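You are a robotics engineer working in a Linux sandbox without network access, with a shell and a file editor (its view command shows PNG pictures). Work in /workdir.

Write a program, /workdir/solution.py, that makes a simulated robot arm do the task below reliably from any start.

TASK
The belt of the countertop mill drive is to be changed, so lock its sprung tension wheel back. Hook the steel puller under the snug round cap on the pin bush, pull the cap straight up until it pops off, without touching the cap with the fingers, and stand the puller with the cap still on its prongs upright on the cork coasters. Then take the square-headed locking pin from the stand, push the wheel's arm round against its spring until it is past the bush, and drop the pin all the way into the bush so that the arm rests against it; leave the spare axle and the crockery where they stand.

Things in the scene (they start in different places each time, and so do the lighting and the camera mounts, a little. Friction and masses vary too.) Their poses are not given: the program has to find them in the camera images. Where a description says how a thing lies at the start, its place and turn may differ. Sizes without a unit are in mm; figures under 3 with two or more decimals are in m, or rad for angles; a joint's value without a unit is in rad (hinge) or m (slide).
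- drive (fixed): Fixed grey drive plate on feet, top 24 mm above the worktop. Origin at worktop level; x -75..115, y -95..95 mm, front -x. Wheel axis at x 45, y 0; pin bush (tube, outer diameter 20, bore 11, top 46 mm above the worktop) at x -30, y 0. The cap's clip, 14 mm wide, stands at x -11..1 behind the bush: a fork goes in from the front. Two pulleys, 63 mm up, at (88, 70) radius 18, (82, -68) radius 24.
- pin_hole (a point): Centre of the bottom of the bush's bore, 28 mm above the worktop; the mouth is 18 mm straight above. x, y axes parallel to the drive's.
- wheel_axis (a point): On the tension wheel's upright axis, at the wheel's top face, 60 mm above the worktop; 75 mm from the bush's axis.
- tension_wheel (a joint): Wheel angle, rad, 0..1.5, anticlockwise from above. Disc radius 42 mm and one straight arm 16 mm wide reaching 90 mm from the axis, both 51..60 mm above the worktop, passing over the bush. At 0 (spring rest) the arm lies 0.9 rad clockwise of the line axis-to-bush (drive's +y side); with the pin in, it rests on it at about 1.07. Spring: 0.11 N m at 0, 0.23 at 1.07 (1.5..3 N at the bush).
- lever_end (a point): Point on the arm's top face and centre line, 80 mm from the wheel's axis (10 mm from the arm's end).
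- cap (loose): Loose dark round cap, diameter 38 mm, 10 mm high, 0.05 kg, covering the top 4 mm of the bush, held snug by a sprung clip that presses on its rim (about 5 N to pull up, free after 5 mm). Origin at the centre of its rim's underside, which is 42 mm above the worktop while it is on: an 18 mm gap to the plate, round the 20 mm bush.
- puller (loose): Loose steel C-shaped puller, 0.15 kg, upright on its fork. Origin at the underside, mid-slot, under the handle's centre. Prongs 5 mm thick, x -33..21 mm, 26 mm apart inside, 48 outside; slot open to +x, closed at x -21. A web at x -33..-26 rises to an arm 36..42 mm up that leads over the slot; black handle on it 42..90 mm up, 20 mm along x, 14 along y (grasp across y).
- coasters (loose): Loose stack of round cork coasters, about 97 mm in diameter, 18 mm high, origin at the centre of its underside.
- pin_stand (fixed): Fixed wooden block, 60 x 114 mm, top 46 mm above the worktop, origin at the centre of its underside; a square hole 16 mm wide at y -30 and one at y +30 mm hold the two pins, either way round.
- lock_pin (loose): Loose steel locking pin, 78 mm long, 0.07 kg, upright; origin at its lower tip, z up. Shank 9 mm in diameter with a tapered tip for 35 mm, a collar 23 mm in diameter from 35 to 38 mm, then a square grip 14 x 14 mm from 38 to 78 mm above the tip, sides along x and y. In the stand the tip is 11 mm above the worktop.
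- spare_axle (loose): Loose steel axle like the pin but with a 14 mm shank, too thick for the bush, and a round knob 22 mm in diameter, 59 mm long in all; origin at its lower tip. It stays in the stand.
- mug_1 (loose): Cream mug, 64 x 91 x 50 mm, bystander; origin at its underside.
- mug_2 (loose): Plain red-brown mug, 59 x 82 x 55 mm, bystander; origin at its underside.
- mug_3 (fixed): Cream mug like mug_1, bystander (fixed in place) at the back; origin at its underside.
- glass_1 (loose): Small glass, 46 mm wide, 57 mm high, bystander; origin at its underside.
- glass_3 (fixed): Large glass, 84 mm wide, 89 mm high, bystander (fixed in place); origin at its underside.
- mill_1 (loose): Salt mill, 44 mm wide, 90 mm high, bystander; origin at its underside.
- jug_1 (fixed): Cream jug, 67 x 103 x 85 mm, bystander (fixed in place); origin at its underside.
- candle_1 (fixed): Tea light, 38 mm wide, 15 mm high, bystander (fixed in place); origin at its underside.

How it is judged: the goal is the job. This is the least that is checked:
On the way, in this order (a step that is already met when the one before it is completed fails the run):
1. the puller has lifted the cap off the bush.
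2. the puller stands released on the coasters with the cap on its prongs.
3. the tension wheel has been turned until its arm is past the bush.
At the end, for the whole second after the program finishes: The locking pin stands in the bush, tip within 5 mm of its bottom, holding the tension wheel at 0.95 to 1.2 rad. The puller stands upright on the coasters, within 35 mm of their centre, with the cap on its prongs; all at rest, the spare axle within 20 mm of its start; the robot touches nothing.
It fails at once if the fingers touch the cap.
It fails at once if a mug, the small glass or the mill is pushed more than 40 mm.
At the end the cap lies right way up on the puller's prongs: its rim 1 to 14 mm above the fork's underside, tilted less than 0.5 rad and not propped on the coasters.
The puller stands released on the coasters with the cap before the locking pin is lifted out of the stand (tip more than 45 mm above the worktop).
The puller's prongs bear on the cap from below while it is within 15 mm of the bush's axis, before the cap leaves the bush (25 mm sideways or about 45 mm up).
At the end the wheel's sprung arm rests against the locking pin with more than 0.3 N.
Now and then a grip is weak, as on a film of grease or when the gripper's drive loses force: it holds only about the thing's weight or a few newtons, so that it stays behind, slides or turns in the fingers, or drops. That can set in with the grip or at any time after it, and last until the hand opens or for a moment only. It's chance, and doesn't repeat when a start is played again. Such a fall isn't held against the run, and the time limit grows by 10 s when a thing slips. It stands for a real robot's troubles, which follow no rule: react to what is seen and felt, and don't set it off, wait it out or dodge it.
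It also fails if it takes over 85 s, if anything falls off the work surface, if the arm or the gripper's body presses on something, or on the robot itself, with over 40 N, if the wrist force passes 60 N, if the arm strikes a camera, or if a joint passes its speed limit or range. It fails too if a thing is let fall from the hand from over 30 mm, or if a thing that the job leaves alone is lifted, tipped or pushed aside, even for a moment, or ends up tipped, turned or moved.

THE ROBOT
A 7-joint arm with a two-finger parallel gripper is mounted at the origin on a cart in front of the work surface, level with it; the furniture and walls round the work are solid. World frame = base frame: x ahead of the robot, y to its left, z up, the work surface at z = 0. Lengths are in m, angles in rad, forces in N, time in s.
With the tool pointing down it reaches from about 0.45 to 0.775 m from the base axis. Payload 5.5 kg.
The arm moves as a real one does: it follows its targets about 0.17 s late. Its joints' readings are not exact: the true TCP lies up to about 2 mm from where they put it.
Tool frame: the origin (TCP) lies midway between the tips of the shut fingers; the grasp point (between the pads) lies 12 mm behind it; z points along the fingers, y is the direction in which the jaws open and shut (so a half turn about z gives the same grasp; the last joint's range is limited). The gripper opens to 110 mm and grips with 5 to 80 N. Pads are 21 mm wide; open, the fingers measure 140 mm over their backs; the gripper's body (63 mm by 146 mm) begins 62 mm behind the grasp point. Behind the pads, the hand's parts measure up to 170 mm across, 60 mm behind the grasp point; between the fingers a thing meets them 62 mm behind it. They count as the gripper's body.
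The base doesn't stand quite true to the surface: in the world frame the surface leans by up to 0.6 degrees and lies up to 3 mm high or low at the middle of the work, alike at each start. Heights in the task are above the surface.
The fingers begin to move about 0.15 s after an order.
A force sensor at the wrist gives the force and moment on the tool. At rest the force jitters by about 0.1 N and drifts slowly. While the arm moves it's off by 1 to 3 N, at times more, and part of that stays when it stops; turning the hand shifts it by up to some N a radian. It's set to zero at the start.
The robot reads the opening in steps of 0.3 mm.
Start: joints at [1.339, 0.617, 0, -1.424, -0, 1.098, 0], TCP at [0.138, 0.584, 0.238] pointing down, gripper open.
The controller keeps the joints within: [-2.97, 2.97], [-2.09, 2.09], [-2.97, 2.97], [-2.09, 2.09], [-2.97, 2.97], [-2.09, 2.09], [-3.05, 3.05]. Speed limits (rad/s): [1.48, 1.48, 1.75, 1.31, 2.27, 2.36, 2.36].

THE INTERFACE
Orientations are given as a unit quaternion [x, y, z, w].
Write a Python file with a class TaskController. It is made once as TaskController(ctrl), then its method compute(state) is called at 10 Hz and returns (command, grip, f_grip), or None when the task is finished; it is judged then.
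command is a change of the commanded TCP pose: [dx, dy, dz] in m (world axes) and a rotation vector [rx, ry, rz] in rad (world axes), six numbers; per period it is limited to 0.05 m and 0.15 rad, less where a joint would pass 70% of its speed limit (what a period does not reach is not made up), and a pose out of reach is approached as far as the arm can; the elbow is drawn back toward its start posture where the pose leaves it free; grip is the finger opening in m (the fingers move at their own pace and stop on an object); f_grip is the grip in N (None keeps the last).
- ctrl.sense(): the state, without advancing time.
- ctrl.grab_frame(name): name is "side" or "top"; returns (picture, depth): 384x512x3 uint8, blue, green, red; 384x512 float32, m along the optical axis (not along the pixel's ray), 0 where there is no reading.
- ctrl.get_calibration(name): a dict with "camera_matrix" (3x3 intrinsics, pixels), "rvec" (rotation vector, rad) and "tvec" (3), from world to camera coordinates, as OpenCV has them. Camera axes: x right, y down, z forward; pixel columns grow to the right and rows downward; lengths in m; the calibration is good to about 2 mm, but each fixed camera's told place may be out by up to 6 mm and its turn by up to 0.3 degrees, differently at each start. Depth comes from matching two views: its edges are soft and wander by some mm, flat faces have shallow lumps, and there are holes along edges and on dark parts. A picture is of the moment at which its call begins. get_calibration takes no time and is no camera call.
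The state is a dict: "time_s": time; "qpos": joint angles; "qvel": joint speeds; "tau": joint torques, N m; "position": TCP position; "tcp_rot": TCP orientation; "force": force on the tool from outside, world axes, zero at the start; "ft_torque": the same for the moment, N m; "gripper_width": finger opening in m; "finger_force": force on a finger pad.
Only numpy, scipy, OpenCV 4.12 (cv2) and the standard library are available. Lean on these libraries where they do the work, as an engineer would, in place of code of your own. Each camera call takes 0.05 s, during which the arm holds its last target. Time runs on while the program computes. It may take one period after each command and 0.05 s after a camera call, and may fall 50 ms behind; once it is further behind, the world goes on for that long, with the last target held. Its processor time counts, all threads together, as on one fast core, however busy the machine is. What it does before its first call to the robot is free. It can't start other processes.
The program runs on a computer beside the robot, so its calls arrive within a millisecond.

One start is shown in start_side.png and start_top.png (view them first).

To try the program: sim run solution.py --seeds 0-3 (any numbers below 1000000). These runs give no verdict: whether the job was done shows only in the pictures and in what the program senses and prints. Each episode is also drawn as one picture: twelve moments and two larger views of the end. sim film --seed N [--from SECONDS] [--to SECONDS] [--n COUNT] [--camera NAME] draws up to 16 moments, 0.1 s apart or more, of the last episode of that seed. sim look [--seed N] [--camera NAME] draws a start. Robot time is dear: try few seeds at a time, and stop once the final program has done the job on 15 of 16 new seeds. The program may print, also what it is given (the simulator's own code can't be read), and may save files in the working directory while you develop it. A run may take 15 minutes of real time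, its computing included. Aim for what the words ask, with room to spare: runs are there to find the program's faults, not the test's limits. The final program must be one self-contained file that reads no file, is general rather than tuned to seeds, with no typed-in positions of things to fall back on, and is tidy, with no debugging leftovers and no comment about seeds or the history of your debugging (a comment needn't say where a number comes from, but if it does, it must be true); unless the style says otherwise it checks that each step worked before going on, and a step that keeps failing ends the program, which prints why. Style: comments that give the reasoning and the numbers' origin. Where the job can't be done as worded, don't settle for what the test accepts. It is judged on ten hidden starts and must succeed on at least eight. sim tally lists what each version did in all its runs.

View /workdir/start_side.png

View /workdir/start_top.png

```bash
cd /workdir; ls -la; sim --help; sim run --help; sim look --help; sim film --help; nproc; python3 -c "import cv2,scipy,numpy;print(cv2.__version__,scipy.__version__,numpy.__version__)"; python3 -c "import matplotlib"
```

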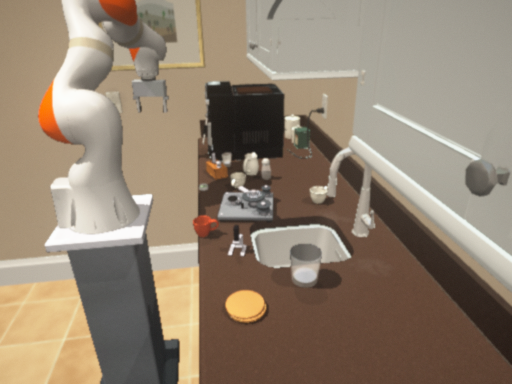

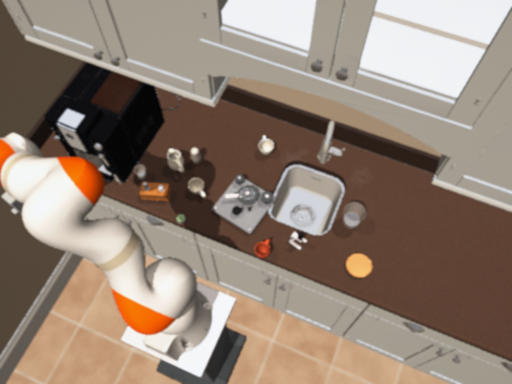

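```text
total 520
drwxr-xr-x  3 agent agent   4096 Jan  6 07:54 .
drwxr-xr-x 23 root  root    4096 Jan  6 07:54 ..
drwxr-xr-x  2 agent agent   4096 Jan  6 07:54 pics
-rw-r--r--  1 agent agent 257899 Jan  1  1970 start_side.png
-rw-r--r--  1 agent agent 259399 Jan  1  1970 start_top.png
usage: sim [-h] {run,look,film,tally} ...

positional arguments:
  {run,look,film,tally}

options:
  -h, --help            show this help message and exit
usage: sim run [-h] [--seeds SEEDS] [--film] program

positional arguments:
  program

options:
  -h, --help     show this help message and exit
  --seeds SEEDS
  --film
usage: sim look [-h] [--seed SEED] [--camera CAMERA]

options:
  -h, --help       show this help message and exit
  --seed SEED
  --camera CAMERA
usage: sim film [-h] [--seed SEED] [--from START] [--to STOP] [--n N]
                [--camera CAMERA]

options:
  -h, --help       show this help message and exit
  --seed SEED
  --from START
  --to STOP
  --n N
  --camera CAMERA
4
4.12.0 1.16.1 2.3.5
Traceback (most recent call last):
  File "<string>", line 1, in <module>
    import matplotlib
ModuleNotFoundError: No module named 'matplotlib'
```

```bash
cd /workdir; mkdir -p dev data; cat > dev/cap.py <<'E'
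import numpy as np, pickle, time, os, glob
class TaskController:
    def __init__(s, ctrl):
        s.c=ctrl
        d={'state':ctrl.sense()}
        for n in ('side','top'):
            d[n]=dict(cal=ctrl.get_calibration(n), frames=[ctrl.grab_frame(n) for _ in range(6)])
        k=len(glob.glob('/workdir/data/cap*.pkl'))
        pickle.dump(d,open('/workdir/data/cap%d.pkl'%k,'wb'))
        print(k,d['state'],d['side']['cal'],d['top']['cal'], ctrl.sense()['time_s'])
    def compute(s,st): return None
E
sim run dev/cap.py --seeds 0-1; ls data pics; sim tally
```

```text
seed 0: ran (1.9 s)
  peaks (forces smoothed over 0.04 s; joint_speed as a share of its limit): {'wrist_N': 0.05, 'joint_speed': 0.0}
  printed:
    0 {'time_s': 0.0, 'qpos': array([ 1.33897205e+00,  6.17284599e-01,  5.35705383e-05, -1.42438891e+00,
           -5.58025489e-08,  1.09822716e+00,  5.28124899e-05]), 'qvel': array([-0.00300994, -0.00147768, -0.00262232, -0.00023012,  0.00169016,
            0.00476808,  0.00056466]), 'tau': array([-1.94011487e-01, -6.04465620e+01, -4.12448879e-01,  2.45973101e+01,
           -6.17033450e-01,  2.82757883e-02,  3.26893735e-02]), 'position': array([0.13783515, 0.5840084 , 0.23752348]), 'tcp_rot': array([-6.20579239e-01,  7.84143286e-01,  5.37176880e-04,  6.53743912e-04]), 'force': array([0., 0., 0.]), 'ft_torque': array([-0.00199069, -0.00128765, -0.00299431]), 'finger_force': 0.0, 'gripper_width': 0.11039600000000001} {'camera_matrix': array([[370.44650723,   0.        , 258.35361814],
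           [  0.        , 370.44650723, 191.21076458],
           [  0.        ,   0.        ,   1.        ]]), 'rvec': array([ 2.01146937, -0.17532919,  0.07780994]), 'tvec': array([-0.56368615,  0.08239274,  1.32747262])} {'camera_matrix': array([[487.24683132,   0.        , 256.04075322],
           [  0.        , 487.24683132, 191.43276055],
           [  0.        ,   0.        ,   1.        ]]), 'rvec': array([ 2.26641889, -1.49244931,  0.36144128]), 'tvec': array([-0.27443432,  0.48759884,  1.76023069])} 0.6
seed 1: ran (1.9 s)
  peaks (forces smoothed over 0.04 s; joint_speed as a share of its limit): {'wrist_N': 0.05, 'joint_speed': 0.0}
  printed:
    1 {'time_s': 0.0, 'qpos': array([ 1.33900596e+00,  6.17315672e-01,  6.28590873e-06, -1.42442266e+00,
            9.52216497e-06,  1.09831684e+00, -1.42047699e-05]), 'qvel': array([-0.00255474, -0.00032163,  0.00331666,  0.00246283,  0.00208091,
            0.00240523,  0.00145649]), 'tau': array([-1.89235418e-01, -6.04110235e+01, -3.95364234e-01,  2.46396147e+01,
           -5.85376219e-01,  4.19250559e-02,  3.21329364e-02]), 'position': array([0.13782846, 0.58396382, 0.23749274]), 'tcp_rot': array([-6.20602032e-01,  7.84125326e-01,  4.81825382e-04,  5.99031738e-04]), 'force': array([0., 0., 0.]), 'ft_torque': array([ 0.00295481, -0.00676048,  0.00200016]), 'finger_force': 0.0, 'gripper_width': 0.11039600000000001} {'camera_matrix': array([[370.44650723,   0.        , 258.35361814],
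           [  0.        , 370.44650723, 191.21076458],
           [  0.        ,   0.        ,   1.        ]]), 'rvec': array([ 2.0469248 , -0.15354228,  0.07625944]), 'tvec': array([-0.56768553,  0.05177973,  1.33933573])} {'camera_matrix': array([[487.24683132,   0.        , 256.04075322],
           [  0.        , 487.24683132, 191.43276055],
           [  0.        ,   0.        ,   1.        ]]), 'rvec': array([ 2.25922516, -1.5209179 ,  0.33842373]), 'tvec': array([-0.26431945,  0.46078388,  1.76692932])} 0.6
2 run
data:
cap0.pkl
cap1.pkl

pics:
version 1, dev/cap.py: 2 runs, on seeds 0-1; peak wrist force 0 N, highest fall 0 mm, largest shift of a thing to be left alone 0 mm
The program as it stands hasn't run.
```

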